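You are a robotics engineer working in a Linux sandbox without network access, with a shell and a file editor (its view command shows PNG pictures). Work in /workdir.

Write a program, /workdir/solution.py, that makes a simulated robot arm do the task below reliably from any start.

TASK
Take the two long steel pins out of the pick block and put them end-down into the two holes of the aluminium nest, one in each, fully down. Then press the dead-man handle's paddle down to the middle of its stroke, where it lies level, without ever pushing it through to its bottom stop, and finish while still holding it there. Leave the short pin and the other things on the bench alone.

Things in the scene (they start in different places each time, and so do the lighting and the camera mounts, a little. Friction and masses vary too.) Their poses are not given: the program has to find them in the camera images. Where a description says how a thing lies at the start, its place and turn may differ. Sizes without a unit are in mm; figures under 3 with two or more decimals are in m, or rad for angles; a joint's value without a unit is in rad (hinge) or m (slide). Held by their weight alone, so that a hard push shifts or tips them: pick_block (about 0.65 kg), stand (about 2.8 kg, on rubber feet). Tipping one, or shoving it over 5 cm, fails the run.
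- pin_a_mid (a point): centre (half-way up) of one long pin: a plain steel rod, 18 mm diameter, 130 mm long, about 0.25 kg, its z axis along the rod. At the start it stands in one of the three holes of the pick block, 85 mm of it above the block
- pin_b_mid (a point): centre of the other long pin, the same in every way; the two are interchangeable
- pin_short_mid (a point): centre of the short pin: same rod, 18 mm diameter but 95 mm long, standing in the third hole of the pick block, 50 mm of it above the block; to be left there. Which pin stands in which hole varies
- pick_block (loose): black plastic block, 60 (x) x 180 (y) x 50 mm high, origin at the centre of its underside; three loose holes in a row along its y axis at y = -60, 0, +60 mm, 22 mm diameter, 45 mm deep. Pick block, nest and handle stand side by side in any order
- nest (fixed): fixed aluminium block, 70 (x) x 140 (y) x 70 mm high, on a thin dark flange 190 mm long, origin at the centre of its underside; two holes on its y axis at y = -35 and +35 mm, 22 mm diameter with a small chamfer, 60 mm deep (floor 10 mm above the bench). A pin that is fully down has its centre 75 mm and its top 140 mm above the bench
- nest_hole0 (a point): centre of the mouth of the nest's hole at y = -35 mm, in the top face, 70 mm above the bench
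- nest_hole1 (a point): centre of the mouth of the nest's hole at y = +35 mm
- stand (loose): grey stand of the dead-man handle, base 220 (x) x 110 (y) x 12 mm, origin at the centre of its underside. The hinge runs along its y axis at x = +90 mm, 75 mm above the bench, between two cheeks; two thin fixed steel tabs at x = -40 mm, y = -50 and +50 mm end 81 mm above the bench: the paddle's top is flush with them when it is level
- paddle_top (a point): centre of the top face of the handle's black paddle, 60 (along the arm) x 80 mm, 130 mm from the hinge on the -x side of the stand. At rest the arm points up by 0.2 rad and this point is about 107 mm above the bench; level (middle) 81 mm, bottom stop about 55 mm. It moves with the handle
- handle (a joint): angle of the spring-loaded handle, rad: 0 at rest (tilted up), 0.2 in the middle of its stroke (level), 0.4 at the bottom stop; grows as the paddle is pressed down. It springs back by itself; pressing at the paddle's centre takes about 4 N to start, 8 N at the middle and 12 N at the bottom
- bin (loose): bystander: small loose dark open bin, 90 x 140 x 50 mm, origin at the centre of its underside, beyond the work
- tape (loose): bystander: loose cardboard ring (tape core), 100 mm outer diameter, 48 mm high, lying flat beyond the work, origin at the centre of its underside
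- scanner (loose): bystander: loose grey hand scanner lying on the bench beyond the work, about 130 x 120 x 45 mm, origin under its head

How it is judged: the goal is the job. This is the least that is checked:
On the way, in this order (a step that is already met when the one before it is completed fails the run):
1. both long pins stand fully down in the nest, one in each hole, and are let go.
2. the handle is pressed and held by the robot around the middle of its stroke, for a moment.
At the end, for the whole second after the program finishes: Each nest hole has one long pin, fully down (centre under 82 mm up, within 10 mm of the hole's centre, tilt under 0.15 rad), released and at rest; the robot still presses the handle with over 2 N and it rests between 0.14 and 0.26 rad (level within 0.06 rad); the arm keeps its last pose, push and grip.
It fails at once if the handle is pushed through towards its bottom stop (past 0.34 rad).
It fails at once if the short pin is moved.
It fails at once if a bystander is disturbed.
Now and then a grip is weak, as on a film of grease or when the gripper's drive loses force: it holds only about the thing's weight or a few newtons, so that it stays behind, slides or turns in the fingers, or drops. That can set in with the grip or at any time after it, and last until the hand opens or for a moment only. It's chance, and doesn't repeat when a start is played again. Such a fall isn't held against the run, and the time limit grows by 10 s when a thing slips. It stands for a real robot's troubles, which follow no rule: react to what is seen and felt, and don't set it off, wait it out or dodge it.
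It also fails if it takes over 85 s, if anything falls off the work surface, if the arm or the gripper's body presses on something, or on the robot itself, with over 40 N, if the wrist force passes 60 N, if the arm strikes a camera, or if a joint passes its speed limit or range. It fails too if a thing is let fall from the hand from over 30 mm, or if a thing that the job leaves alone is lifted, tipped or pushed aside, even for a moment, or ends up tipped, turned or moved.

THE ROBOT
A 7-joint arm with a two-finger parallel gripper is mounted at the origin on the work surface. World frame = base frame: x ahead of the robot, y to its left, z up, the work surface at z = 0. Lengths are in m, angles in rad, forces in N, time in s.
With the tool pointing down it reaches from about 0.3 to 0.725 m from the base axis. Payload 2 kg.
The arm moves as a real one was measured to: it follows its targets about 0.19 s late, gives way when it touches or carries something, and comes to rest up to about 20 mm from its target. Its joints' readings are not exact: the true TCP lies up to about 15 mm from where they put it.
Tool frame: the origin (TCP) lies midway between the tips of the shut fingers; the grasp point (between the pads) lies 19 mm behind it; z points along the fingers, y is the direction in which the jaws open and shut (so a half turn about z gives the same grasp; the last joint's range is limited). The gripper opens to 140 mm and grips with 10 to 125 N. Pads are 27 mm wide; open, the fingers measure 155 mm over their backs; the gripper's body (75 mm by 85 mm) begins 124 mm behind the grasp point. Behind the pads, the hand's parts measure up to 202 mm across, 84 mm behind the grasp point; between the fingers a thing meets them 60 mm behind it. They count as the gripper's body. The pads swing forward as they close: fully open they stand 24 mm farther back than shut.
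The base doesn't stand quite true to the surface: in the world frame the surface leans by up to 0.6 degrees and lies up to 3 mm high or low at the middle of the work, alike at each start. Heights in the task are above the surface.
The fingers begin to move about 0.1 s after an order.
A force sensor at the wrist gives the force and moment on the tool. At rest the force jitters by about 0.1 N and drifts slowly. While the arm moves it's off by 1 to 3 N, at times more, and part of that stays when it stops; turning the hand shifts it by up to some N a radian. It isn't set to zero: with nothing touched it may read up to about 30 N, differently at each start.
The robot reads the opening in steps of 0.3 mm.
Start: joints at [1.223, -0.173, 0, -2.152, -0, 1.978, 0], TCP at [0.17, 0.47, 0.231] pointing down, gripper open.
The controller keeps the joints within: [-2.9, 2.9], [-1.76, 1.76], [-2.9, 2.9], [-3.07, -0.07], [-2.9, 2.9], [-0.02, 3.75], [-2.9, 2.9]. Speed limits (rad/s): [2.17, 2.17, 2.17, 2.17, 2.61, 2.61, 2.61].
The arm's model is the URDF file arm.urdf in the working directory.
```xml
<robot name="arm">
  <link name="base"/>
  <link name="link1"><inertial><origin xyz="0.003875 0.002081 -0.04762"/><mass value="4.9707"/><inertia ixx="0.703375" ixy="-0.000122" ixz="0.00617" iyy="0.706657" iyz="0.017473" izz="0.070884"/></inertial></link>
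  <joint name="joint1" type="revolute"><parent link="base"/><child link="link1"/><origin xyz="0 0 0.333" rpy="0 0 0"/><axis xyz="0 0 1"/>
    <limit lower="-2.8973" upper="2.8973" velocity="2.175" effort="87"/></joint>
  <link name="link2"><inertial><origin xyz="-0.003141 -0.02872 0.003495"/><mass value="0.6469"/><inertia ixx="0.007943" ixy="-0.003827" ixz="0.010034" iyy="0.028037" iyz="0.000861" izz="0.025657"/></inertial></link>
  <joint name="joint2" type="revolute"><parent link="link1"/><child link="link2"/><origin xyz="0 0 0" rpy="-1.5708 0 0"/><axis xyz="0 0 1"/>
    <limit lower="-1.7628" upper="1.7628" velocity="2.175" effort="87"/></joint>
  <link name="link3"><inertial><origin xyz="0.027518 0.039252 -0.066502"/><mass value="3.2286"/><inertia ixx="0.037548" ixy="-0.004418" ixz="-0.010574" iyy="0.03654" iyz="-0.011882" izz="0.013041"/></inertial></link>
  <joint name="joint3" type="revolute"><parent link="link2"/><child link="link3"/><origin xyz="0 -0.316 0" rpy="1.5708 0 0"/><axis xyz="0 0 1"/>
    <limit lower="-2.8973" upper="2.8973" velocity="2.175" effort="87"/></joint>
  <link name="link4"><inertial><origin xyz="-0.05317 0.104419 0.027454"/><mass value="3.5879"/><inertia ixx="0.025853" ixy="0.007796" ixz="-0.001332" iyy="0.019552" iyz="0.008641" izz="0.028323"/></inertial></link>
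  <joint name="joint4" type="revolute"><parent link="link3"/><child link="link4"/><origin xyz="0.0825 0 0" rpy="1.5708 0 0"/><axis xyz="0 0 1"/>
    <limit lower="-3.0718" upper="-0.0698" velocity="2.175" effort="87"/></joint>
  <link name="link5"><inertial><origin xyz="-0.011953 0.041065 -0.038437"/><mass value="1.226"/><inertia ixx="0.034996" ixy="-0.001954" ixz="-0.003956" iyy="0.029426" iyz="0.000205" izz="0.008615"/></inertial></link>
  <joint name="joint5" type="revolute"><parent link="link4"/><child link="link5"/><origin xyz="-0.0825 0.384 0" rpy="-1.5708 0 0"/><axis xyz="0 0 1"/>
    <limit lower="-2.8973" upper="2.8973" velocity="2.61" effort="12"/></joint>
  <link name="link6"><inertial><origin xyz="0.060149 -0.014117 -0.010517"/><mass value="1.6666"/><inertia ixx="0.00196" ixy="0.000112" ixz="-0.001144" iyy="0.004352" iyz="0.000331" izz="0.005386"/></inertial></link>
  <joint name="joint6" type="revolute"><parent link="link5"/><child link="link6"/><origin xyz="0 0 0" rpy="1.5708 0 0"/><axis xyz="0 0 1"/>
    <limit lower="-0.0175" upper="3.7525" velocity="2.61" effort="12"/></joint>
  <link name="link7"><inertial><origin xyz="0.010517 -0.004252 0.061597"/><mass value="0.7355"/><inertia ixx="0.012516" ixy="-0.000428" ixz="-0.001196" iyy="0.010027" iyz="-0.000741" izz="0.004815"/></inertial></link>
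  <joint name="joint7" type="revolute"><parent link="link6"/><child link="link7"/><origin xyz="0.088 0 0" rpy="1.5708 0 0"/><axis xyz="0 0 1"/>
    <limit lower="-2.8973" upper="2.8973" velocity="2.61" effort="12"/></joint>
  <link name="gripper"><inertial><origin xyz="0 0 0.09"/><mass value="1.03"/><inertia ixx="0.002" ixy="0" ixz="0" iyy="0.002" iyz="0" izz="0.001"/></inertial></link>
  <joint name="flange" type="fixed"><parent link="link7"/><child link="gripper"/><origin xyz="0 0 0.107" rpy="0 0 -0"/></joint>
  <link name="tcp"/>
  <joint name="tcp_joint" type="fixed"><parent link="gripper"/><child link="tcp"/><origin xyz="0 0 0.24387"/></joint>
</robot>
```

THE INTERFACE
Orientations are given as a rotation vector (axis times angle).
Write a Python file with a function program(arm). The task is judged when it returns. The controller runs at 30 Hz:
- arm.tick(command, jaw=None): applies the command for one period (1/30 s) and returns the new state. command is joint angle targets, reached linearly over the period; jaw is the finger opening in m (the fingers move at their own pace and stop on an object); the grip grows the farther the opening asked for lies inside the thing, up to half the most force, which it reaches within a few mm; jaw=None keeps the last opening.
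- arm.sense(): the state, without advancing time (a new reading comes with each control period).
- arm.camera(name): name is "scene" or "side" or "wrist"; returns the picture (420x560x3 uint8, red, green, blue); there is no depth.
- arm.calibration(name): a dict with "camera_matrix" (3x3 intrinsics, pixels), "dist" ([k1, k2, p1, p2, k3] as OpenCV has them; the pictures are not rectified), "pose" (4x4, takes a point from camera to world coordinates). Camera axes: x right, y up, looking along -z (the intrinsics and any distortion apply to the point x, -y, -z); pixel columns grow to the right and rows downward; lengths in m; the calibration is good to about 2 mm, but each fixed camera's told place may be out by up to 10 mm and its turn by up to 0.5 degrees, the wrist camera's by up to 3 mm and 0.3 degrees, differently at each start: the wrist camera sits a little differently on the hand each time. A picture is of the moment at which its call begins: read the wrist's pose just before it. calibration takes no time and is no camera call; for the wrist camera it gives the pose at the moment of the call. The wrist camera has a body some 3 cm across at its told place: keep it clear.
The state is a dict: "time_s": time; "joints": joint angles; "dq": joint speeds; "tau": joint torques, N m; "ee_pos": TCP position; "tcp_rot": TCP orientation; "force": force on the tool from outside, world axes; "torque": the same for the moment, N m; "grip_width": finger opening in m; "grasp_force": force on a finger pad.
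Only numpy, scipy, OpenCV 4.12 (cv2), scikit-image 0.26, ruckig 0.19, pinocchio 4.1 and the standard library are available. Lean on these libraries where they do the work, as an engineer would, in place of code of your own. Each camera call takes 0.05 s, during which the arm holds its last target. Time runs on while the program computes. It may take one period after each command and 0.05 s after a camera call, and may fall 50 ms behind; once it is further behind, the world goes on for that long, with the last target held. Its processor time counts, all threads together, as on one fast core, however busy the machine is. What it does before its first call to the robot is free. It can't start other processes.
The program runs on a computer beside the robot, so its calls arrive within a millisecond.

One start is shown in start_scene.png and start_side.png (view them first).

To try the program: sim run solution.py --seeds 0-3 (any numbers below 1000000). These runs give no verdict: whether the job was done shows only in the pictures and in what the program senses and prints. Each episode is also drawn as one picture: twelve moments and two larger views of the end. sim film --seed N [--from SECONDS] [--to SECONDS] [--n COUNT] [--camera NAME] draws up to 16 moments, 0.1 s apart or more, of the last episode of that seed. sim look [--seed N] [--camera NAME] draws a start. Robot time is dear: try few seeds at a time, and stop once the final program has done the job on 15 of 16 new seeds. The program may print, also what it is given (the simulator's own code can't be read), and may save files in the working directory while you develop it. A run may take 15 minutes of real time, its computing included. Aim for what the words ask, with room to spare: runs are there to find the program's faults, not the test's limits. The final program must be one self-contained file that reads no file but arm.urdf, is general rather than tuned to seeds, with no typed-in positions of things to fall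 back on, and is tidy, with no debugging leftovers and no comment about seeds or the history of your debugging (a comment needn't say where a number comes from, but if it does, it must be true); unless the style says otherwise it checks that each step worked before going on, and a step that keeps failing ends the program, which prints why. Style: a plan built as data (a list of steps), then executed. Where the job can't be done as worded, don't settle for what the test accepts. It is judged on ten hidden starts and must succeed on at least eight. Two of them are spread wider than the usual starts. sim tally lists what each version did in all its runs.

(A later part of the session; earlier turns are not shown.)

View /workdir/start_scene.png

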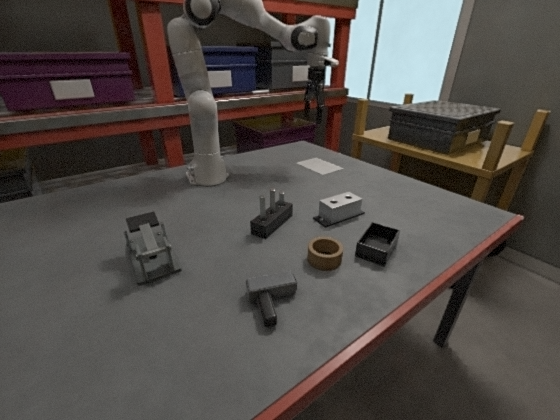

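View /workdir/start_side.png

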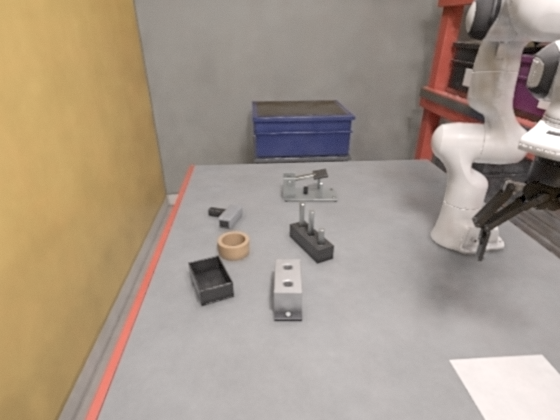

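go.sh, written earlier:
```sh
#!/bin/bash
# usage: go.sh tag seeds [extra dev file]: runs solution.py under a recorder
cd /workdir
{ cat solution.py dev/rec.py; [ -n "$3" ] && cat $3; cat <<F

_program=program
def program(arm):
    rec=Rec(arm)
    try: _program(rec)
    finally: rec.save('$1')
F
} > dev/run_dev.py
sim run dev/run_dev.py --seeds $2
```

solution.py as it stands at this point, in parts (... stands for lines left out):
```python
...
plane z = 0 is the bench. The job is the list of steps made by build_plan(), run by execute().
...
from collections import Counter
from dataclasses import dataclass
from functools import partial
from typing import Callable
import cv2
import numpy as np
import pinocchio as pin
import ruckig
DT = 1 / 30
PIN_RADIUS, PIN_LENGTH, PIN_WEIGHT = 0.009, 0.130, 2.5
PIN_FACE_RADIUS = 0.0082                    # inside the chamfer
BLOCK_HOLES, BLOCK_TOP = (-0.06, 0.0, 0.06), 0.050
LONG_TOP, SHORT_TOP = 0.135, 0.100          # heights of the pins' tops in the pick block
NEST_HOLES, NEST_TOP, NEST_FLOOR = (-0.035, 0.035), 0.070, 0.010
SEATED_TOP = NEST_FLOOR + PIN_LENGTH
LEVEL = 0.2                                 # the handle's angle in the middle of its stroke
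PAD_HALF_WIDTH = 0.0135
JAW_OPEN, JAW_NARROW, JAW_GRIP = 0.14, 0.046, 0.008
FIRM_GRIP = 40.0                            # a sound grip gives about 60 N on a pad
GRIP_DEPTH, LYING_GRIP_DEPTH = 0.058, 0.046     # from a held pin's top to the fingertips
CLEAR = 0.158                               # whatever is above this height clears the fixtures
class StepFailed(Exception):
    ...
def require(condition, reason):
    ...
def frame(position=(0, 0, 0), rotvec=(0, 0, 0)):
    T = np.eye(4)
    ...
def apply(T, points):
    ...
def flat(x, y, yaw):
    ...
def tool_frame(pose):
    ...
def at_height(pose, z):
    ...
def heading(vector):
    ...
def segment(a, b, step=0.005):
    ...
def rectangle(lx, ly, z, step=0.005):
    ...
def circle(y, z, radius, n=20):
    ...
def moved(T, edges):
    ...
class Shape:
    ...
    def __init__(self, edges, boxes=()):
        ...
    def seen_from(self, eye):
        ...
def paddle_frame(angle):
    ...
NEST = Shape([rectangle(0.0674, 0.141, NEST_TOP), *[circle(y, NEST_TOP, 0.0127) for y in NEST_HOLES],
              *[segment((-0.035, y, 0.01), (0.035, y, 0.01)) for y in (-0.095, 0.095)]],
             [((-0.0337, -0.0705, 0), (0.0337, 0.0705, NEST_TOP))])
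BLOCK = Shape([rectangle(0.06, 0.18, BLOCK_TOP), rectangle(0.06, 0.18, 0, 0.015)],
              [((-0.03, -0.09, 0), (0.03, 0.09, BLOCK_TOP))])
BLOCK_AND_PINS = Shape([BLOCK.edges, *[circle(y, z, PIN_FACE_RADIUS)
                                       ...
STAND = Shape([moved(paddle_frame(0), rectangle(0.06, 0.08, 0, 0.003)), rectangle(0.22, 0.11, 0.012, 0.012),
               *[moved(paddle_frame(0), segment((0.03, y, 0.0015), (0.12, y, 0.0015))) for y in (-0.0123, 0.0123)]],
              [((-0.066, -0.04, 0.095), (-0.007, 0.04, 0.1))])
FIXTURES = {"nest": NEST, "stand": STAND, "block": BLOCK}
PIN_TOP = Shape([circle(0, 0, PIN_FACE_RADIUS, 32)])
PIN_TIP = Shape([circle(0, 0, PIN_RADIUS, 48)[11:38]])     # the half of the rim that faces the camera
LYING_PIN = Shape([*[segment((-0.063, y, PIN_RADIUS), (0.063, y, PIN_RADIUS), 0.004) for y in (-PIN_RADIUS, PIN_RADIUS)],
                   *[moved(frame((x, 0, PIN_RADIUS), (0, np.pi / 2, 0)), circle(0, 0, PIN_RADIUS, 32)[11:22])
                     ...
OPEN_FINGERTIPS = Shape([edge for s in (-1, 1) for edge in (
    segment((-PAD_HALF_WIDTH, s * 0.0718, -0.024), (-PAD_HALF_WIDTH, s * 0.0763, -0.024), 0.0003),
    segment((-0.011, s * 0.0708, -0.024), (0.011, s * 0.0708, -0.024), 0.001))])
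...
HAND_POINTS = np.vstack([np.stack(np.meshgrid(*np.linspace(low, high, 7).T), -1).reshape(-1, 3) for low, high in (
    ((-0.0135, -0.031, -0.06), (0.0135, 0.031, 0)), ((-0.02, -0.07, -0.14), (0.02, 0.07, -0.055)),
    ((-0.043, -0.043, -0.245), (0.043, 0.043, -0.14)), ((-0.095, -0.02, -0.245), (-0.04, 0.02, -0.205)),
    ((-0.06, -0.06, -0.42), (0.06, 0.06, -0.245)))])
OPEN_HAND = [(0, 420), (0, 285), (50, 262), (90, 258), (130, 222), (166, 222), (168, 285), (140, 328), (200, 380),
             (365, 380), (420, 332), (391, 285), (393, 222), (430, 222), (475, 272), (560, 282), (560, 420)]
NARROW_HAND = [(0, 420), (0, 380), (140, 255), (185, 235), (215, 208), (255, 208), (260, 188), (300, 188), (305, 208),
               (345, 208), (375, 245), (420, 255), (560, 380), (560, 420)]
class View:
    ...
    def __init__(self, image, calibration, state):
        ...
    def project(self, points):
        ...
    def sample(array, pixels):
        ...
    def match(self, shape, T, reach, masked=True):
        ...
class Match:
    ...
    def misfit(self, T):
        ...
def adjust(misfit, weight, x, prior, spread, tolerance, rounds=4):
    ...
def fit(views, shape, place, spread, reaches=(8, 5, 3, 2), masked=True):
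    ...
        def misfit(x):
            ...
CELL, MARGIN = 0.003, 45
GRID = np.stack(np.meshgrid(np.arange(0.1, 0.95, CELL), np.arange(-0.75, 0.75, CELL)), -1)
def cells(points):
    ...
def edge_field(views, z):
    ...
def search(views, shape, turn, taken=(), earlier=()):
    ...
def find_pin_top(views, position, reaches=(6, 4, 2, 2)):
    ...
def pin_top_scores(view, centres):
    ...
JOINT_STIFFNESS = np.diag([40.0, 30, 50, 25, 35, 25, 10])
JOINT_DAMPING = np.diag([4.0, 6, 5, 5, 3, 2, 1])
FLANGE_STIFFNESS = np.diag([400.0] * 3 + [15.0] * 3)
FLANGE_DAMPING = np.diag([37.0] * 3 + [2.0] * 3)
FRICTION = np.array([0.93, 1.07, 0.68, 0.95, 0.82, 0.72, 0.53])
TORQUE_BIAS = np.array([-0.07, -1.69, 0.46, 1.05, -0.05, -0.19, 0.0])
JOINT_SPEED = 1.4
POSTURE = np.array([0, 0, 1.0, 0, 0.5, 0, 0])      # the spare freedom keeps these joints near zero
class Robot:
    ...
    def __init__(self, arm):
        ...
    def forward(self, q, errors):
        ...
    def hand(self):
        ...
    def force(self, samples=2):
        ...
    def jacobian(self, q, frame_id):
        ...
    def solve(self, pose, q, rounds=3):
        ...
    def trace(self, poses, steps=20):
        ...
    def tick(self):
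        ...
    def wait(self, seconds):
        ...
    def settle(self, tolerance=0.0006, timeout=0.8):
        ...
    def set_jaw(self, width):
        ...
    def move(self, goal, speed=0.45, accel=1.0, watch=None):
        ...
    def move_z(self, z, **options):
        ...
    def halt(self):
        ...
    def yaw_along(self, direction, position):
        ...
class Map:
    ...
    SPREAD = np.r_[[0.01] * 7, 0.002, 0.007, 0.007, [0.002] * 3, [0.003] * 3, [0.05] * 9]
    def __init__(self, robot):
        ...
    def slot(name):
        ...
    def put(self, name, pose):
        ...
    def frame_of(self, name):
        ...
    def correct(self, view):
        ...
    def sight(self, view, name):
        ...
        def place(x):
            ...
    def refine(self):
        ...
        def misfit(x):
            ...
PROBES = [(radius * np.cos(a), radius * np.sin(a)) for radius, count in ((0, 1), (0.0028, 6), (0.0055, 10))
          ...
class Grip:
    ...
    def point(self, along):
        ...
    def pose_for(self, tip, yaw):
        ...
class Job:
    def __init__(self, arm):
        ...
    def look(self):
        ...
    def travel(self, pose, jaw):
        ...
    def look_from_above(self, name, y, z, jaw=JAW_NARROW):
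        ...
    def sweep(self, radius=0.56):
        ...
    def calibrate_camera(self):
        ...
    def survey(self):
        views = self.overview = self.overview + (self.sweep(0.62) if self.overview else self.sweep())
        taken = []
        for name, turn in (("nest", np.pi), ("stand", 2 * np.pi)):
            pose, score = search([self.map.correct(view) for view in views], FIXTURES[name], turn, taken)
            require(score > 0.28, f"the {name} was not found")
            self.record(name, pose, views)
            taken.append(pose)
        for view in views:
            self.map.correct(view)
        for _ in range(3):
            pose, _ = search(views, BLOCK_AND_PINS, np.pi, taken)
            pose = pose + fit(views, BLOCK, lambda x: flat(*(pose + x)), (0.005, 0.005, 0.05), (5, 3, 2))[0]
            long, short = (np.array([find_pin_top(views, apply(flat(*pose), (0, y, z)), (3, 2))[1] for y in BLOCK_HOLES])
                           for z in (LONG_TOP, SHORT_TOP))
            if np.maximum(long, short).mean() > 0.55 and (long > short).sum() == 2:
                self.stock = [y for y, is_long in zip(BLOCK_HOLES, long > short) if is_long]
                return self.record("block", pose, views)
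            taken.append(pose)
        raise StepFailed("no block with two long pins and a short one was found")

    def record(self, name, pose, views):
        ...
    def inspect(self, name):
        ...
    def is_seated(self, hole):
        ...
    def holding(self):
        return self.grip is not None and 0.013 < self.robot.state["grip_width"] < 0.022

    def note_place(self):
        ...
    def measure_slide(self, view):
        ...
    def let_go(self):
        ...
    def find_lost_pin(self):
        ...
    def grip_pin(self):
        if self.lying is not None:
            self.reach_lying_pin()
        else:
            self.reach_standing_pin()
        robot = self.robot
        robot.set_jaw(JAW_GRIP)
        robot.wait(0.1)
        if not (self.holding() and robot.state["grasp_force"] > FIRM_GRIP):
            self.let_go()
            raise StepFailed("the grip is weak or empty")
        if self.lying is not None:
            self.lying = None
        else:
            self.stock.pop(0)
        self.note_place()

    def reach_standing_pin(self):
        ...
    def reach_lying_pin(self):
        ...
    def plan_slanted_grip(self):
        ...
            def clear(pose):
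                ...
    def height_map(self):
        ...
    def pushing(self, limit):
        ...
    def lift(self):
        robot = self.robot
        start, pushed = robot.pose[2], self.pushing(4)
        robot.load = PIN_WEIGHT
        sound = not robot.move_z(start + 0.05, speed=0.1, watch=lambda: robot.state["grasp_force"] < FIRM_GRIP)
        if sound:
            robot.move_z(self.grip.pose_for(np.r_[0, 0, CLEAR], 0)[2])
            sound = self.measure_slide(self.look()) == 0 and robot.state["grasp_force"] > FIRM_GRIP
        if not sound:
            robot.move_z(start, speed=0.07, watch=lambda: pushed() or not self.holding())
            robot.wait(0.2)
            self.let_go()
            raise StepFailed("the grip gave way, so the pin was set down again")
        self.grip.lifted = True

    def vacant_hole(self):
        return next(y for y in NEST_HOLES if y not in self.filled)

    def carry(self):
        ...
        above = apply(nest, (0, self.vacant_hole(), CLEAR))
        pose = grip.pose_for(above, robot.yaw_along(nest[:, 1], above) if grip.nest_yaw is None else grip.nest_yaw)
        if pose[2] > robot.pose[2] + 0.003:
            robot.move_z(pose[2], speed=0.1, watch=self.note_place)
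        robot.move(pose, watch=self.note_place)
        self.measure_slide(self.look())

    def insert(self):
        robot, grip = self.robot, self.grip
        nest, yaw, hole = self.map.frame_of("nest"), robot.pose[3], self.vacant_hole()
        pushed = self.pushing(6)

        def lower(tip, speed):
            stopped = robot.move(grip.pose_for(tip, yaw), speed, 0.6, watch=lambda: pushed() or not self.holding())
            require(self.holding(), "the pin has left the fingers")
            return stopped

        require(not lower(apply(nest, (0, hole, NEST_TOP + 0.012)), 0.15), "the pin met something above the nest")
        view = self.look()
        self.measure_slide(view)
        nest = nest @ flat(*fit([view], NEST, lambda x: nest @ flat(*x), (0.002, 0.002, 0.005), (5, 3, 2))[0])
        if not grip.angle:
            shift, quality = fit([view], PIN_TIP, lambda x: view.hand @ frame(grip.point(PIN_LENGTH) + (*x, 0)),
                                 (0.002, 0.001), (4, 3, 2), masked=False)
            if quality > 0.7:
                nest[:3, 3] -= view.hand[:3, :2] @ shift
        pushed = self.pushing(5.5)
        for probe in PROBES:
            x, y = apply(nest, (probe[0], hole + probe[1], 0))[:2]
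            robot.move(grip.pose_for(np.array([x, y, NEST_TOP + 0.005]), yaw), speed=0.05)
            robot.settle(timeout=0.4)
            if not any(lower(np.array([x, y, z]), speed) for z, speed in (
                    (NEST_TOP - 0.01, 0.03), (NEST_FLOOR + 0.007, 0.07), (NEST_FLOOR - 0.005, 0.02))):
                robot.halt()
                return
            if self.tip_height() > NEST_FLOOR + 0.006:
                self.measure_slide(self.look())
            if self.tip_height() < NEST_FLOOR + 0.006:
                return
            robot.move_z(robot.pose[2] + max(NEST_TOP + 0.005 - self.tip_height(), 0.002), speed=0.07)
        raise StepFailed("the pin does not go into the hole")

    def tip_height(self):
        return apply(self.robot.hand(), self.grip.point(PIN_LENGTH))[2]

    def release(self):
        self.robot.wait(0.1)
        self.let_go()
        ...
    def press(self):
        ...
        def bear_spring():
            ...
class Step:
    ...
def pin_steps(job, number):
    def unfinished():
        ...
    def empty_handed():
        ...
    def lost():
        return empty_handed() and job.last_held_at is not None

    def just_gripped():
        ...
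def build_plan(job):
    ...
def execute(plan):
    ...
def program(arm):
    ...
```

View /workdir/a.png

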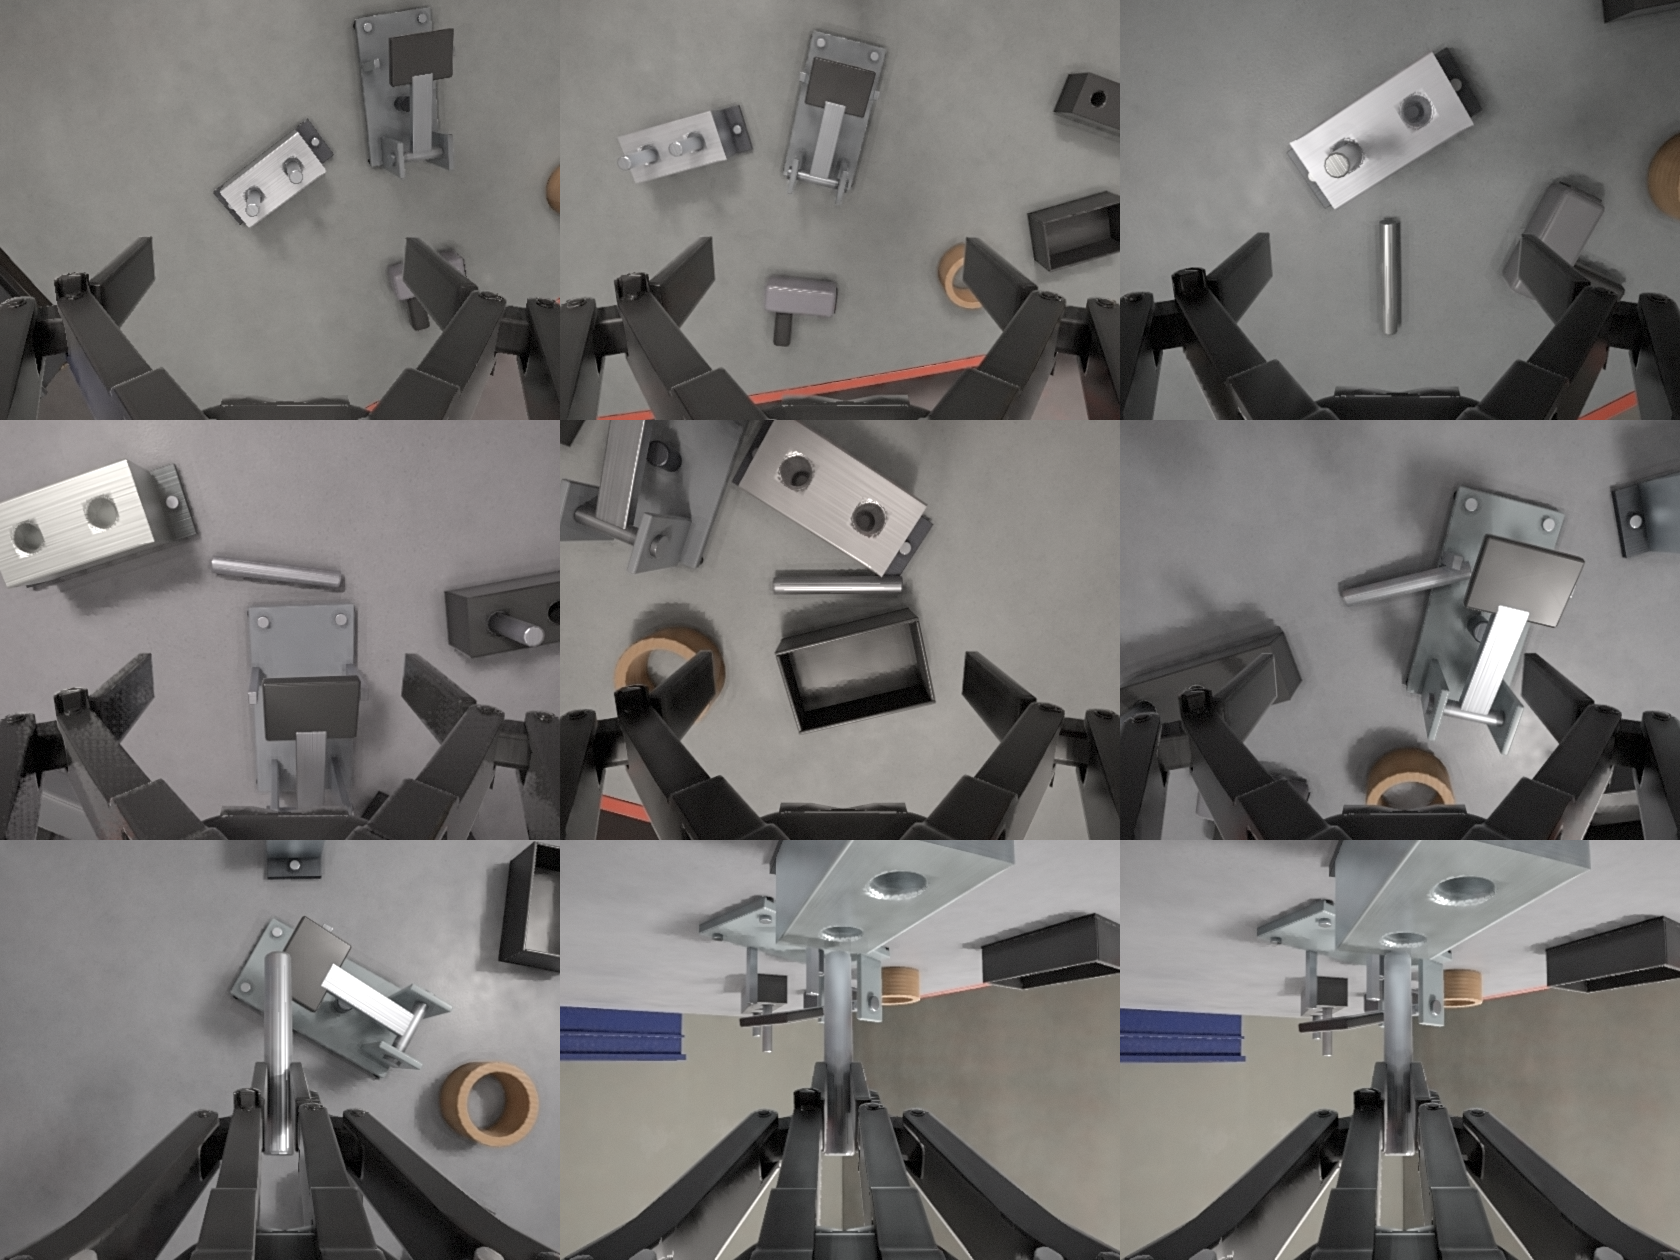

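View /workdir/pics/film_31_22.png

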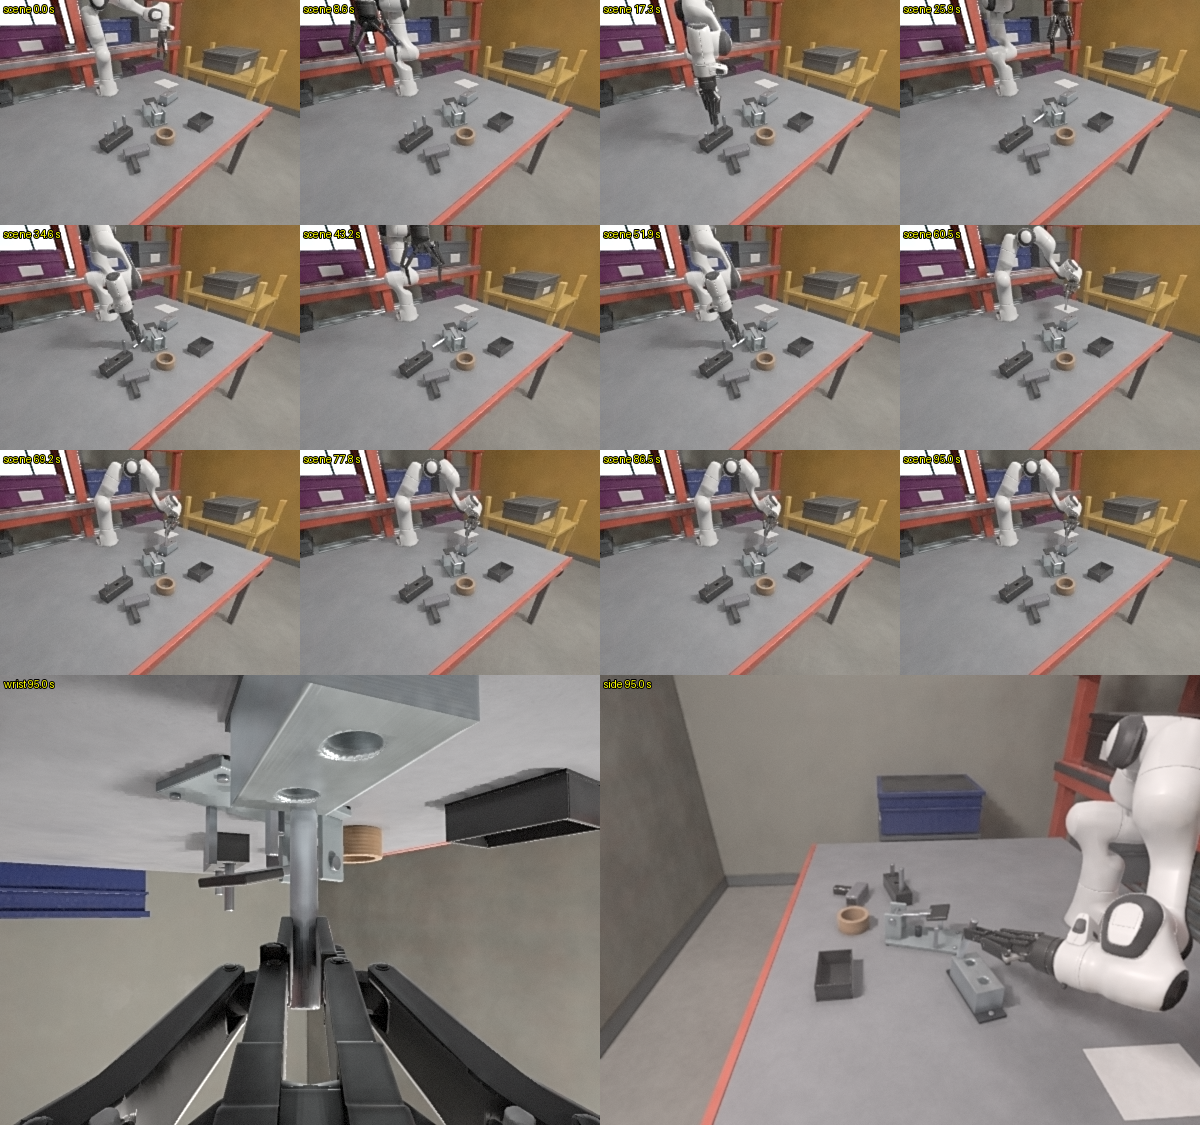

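```bash
cd /workdir; python - <<'E'
s=open('solution.py').read()
def rep(a,b):
    global s
    assert s.count(a)==1,(s.count(a),a);s=s.replace(a,b)
rep('0.013 < self.robot.state["grip_width"] < 0.022','JAW_GRIP + 0.0015 < self.robot.state["grip_width"] < 0.022')
rep('''        if self.lying is not None:
            self.lying = None
        else:
            self.stock.pop(0)
''','''        if self.lying is None:
            self.stock.pop(0)
''')
rep("        self.grip.lifted = True\n","        self.grip.lifted, self.lying = True, None\n")
rep("return empty_handed() and job.last_held_at is not None","return empty_handed() and job.last_held_at is not None and job.lying is None")
rep('''        return next(y for y in NEST_HOLES if y not in self.filled)
''','''        """The hole farther from the pick block comes first, so that no pin is carried over a seated one."""
        return max((y for y in NEST_HOLES if y not in self.filled), key=partial(self.distance, "nest", other="block"))

    def distance(self, name, y, other):
        """From a hole of one fixture to another fixture."""
        return np.linalg.norm(apply(self.map.frame_of(name), (0, y, 0)) - self.map.frame_of(other)[:3, 3])
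''')
rep('''                self.stock = [y for y, is_long in zip(BLOCK_HOLES, long > short) if is_long]
                return self.record("block", pose, views)
''','''                self.record("block", pose, views)
                self.stock = sorted(np.array(BLOCK_HOLES)[long > short], key=partial(self.distance, "block", other="nest"))
                return
''')
a=s.index("    def insert(self):");b=s.index("    def tip_height(self):")
s=s[:a]+'''    def lower_pin(self, tip, speed, pushed):
        """Move the pin's lower end to tip. Returns True if it met something on the way."""
        goal = self.grip.pose_for(np.array(tip), self.robot.pose[3])
        stopped = self.robot.move(goal, speed, 0.6, watch=lambda: pushed() or not self.holding())
        require(self.holding(), "the pin has left the fingers")
        return stopped

    def aim(self):
        """Bring the pin just over its hole and see both in one picture. Returns the (x, y) to steer to."""
        nest, mouth = self.map.frame_of("nest"), np.array([0, self.vacant_hole(), NEST_TOP])
        require(not self.lower_pin(apply(nest, mouth + (0, 0, 0.012)), 0.15, self.pushing(6)),
                "the pin met something above the nest")
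        view = self.look()
        self.measure_slide(view)
        shift, quality = fit([view], NEST, lambda x: nest @ flat(*x), (0.002, 0.002, 0.005), (5, 3, 2))
        target = apply(nest @ flat(*shift) if quality > 0.65 else nest, mouth)
        if not self.grip.angle:
            tip = self.grip.point(PIN_LENGTH)
            shift, quality = fit([view], PIN_TIP, lambda x: view.hand @ frame(tip + (*x, 0)),
                                 (0.002, 0.001), (4, 3, 2), masked=False)
            if quality > 0.7:
                target -= view.hand[:3, :2] @ shift
        return target[:2]

    def insert(self):
        robot = self.robot
        target, start = self.aim(), NEST_TOP + 0.005
        for probe in PROBES:
            xy, pushed = target + probe, self.pushing(5.5)
            if not self.lower_pin((*xy, start), 0.05, pushed):
                robot.settle(timeout=0.4)
                stages = (NEST_TOP - 0.01, 0.03), (NEST_FLOOR + 0.007, 0.07), (NEST_FLOOR - 0.005, 0.02)
                if not any(self.lower_pin((*xy, z), speed, pushed) for z, speed in stages):
                    robot.halt()
            if self.tip_height() > NEST_FLOOR + 0.006 and abs(self.tip_height() - NEST_TOP) > 0.003:
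                self.measure_slide(self.look())
            if self.tip_height() < NEST_FLOOR + 0.006:
                return
            start = max(self.tip_height(), NEST_TOP) + 0.005
            robot.move_z(robot.pose[2] + start - self.tip_height(), speed=0.07)
            robot.wait(0.2)
        raise StepFailed("the pin does not go into the hole")

'''+s[b:]
open('solution.py','w').write(s)
E
sed -i 's/k+3/k+2/; s/loosen(_lift,12,.l.)/_lift/' dev/fault.py; cat dev/verbose.py dev/fault.py > dev/vf.py; dev/go.sh f2 23-25 dev/vf.py
```

```text
seed 23: ran (52.62 s, 1.48 s of it while the program computed)
  peaks (forces smoothed over 0.04 s; joint_speed as a share of its limit): {'wrist_N': 8.82, 'joint_speed': 0.49}
  printed:
          search [ 0.56 -0.02  2.96] 0.62
          search [ 0.53 -0.2   0.  ] 0.49
          search [0.5  0.19 2.72] 0.39
          top 4 [ 0.78 -0.59 -0.21] 0.97
          top 4 [1.35 0.64 0.06] 1.0
          top 4 [ 0.82 -0.05 -0.01] 1.0
     t=7.0 survey (array([ 0.55, -0.01,  2.94,  0.53, -0.2 ,  0.01,  0.5 ,  0.18,  2.7 ]), [np.float64(0.06), np.float64(-0.06)])
          top 1 [ 0.98 -0.17 -0.01] 0.97
          slide -58 0.81
          slide -58 0.82
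          slide -58 0.79
          nest 1 [-0.24 -0.45  0.09] 0.59
          tip 1 [-0.35 -0.29] 1.0
     t=27.1 insert tip 10.7
          top 1 [0.86 0.06 0.  ] 0.78
          top 1 [ 1.43 -0.11  0.01] 0.88
          slide -57 0.83
          slide -39 0.73
          slide -39 0.74
          nest 1 [-0.24 -0.25 -0.42] 0.88
          tip 1 [ 0.35 -0.08] 1.0
     t=42.5 insert tip 14.7
          top 1 [1.69 1.19 0.03] 0.69
     t=50.3 press (np.float64(82.0048464384359), array([-2.88, -1.8 ,  8.36]))
    Done: both pins are seated and the paddle is held level.
     after 1 s: z 82.0 [-2.75 -1.74  8.34]
    saved data/f2_10.296.pkl
seed 24: stopped at 85.00 s: out of time (85.0 s, 1.3 s of it while the program computed)
  peaks (forces smoothed over 0.04 s; joint_speed as a share of its limit): {'wrist_N': 11.02, 'joint_speed': 0.5}
  printed:
          search [ 0.61 -0.07  2.88] 0.52
          search [ 0.44 -0.34  6.16] 0.5
          search [0.51 0.19 0.24] 0.4
          top 4 [-0.2   0.52 -0.03] 1.0
          top 4 [-0.18  0.49 -0.08] 1.0
          top 4 [-0.28  0.48  0.01] 1.0
     t=6.9 survey (array([ 0.61, -0.06,  2.85,  0.44, -0.35,  6.16,  0.51,  0.19,  0.21]), [np.float64(0.0), np.float64(0.06)])
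          top 1 [-0.43  0.73  0.  ] 1.0
          slide -59 0.82
          slide -59 0.93
          slide -58 0.94
          nest 1 [-0.11 -0.21 -0.16] 0.8
          tip 1 [ 0.08 -0.23] 1.0
     t=27.3 insert tip 10.3
          top 1 [2.09 0.02 0.  ] 0.97
          top 1 [-0.2   0.46 -0.01] 0.97
          slide -60 0.83
          slide -43 0.94
          slide -44 0.95
          nest 1 [-0.31  0.18  0.27] 0.91
          tip 1 [ 1.9  -0.03] 1.0
          slide -43 0.95
          slide -44 0.95
          slide -43 0.95
          slide -43 0.95
          slide -43 0.95
          slide -42 0.91
          slide -42 0.9
          slide -44 0.95
          slide -43 0.95
          slide -43 0.95
    saved data/f2_1.544.pkl
seed 25: ran (69.8 s, 1.3 s of it while the program computed)
  peaks (forces smoothed over 0.04 s; joint_speed as a share of its limit): {'wrist_N': 8.58, 'joint_speed': 0.55}
  printed:
          search [ 0.51 -0.13  0.16] 0.52
          search [0.54 0.32 0.08] 0.51
          search [ 0.58 -0.34  2.8 ] 0.42
          top 4 [-0.31  0.2  -0.01] 1.0
          top 4 [-0.08  0.69 -0.03] 1.0
          top 4 [-0.75  0.1  -0.01] 0.52
          top 4 [-0.26  0.85 -0.05] 1.0
     t=7.0 survey (array([ 0.5 , -0.11,  0.2 ,  0.54,  0.33,  0.06,  0.58, -0.34,  2.79]), [np.float64(-0.06), np.float64(0.0)])
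          top 1 [ 0.1  -0.56  0.02] 0.87
    'lift pin 1' failed: the grip gave way, so the pin was set down again. Trying again.
          top 1 [ 1.63 -1.29  0.03] 0.72
     t=19.9 find_lost_pin ([-0.06, np.float64(0.0)], [], None)
          top 1 [ 1.69 -1.52  0.03] 0.87
          slide -62 0.55
          slide -58 0.72
          slide -59 0.74
          nest 1 [-0.24 -0.34 -0.3 ] 0.78
          tip 1 [0.53 0.3 ] 1.0
     t=38.2 insert tip 9.4
          top 1 [0.26 1.08 0.  ] 0.94
          top 1 [ 0.19 -0.87  0.03] 0.67
    'lift pin 2' failed: the grip gave way, so the pin was set down again. Trying again.
          top 1 [ 0.83 -1.    0.01] 0.72
     t=47.2 find_lost_pin ([0.0], [0.035], None)
          top 1 [ 1.41 -1.25  0.03] 0.75
          slide -60 0.68
          slide -41 0.66
          slide -41 0.68
          nest 1 [-0.04 -0.25 -0.9 ] 0.86
          tip 1 [1.16 0.08] 0.93
     t=58.8 insert tip 13.2
          top 1 [ 1.7  -1.59  0.02] 0.84
     t=67.5 press (np.float64(82.4384690037171), array([-1.66, -0.83,  8.37]))
    Done: both pins are seated and the paddle is held level.
     after 1 s: z 82.4 [-1.74 -0.99  8.34]
    saved data/f2_0.560.pkl
seed 23 drawn, picture: /workdir/pics/film_34_23.png
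seed 24 drawn, picture: /workdir/pics/film_34_24.png
seed 25 drawn, picture: /workdir/pics/film_34_25.png
3 run
```

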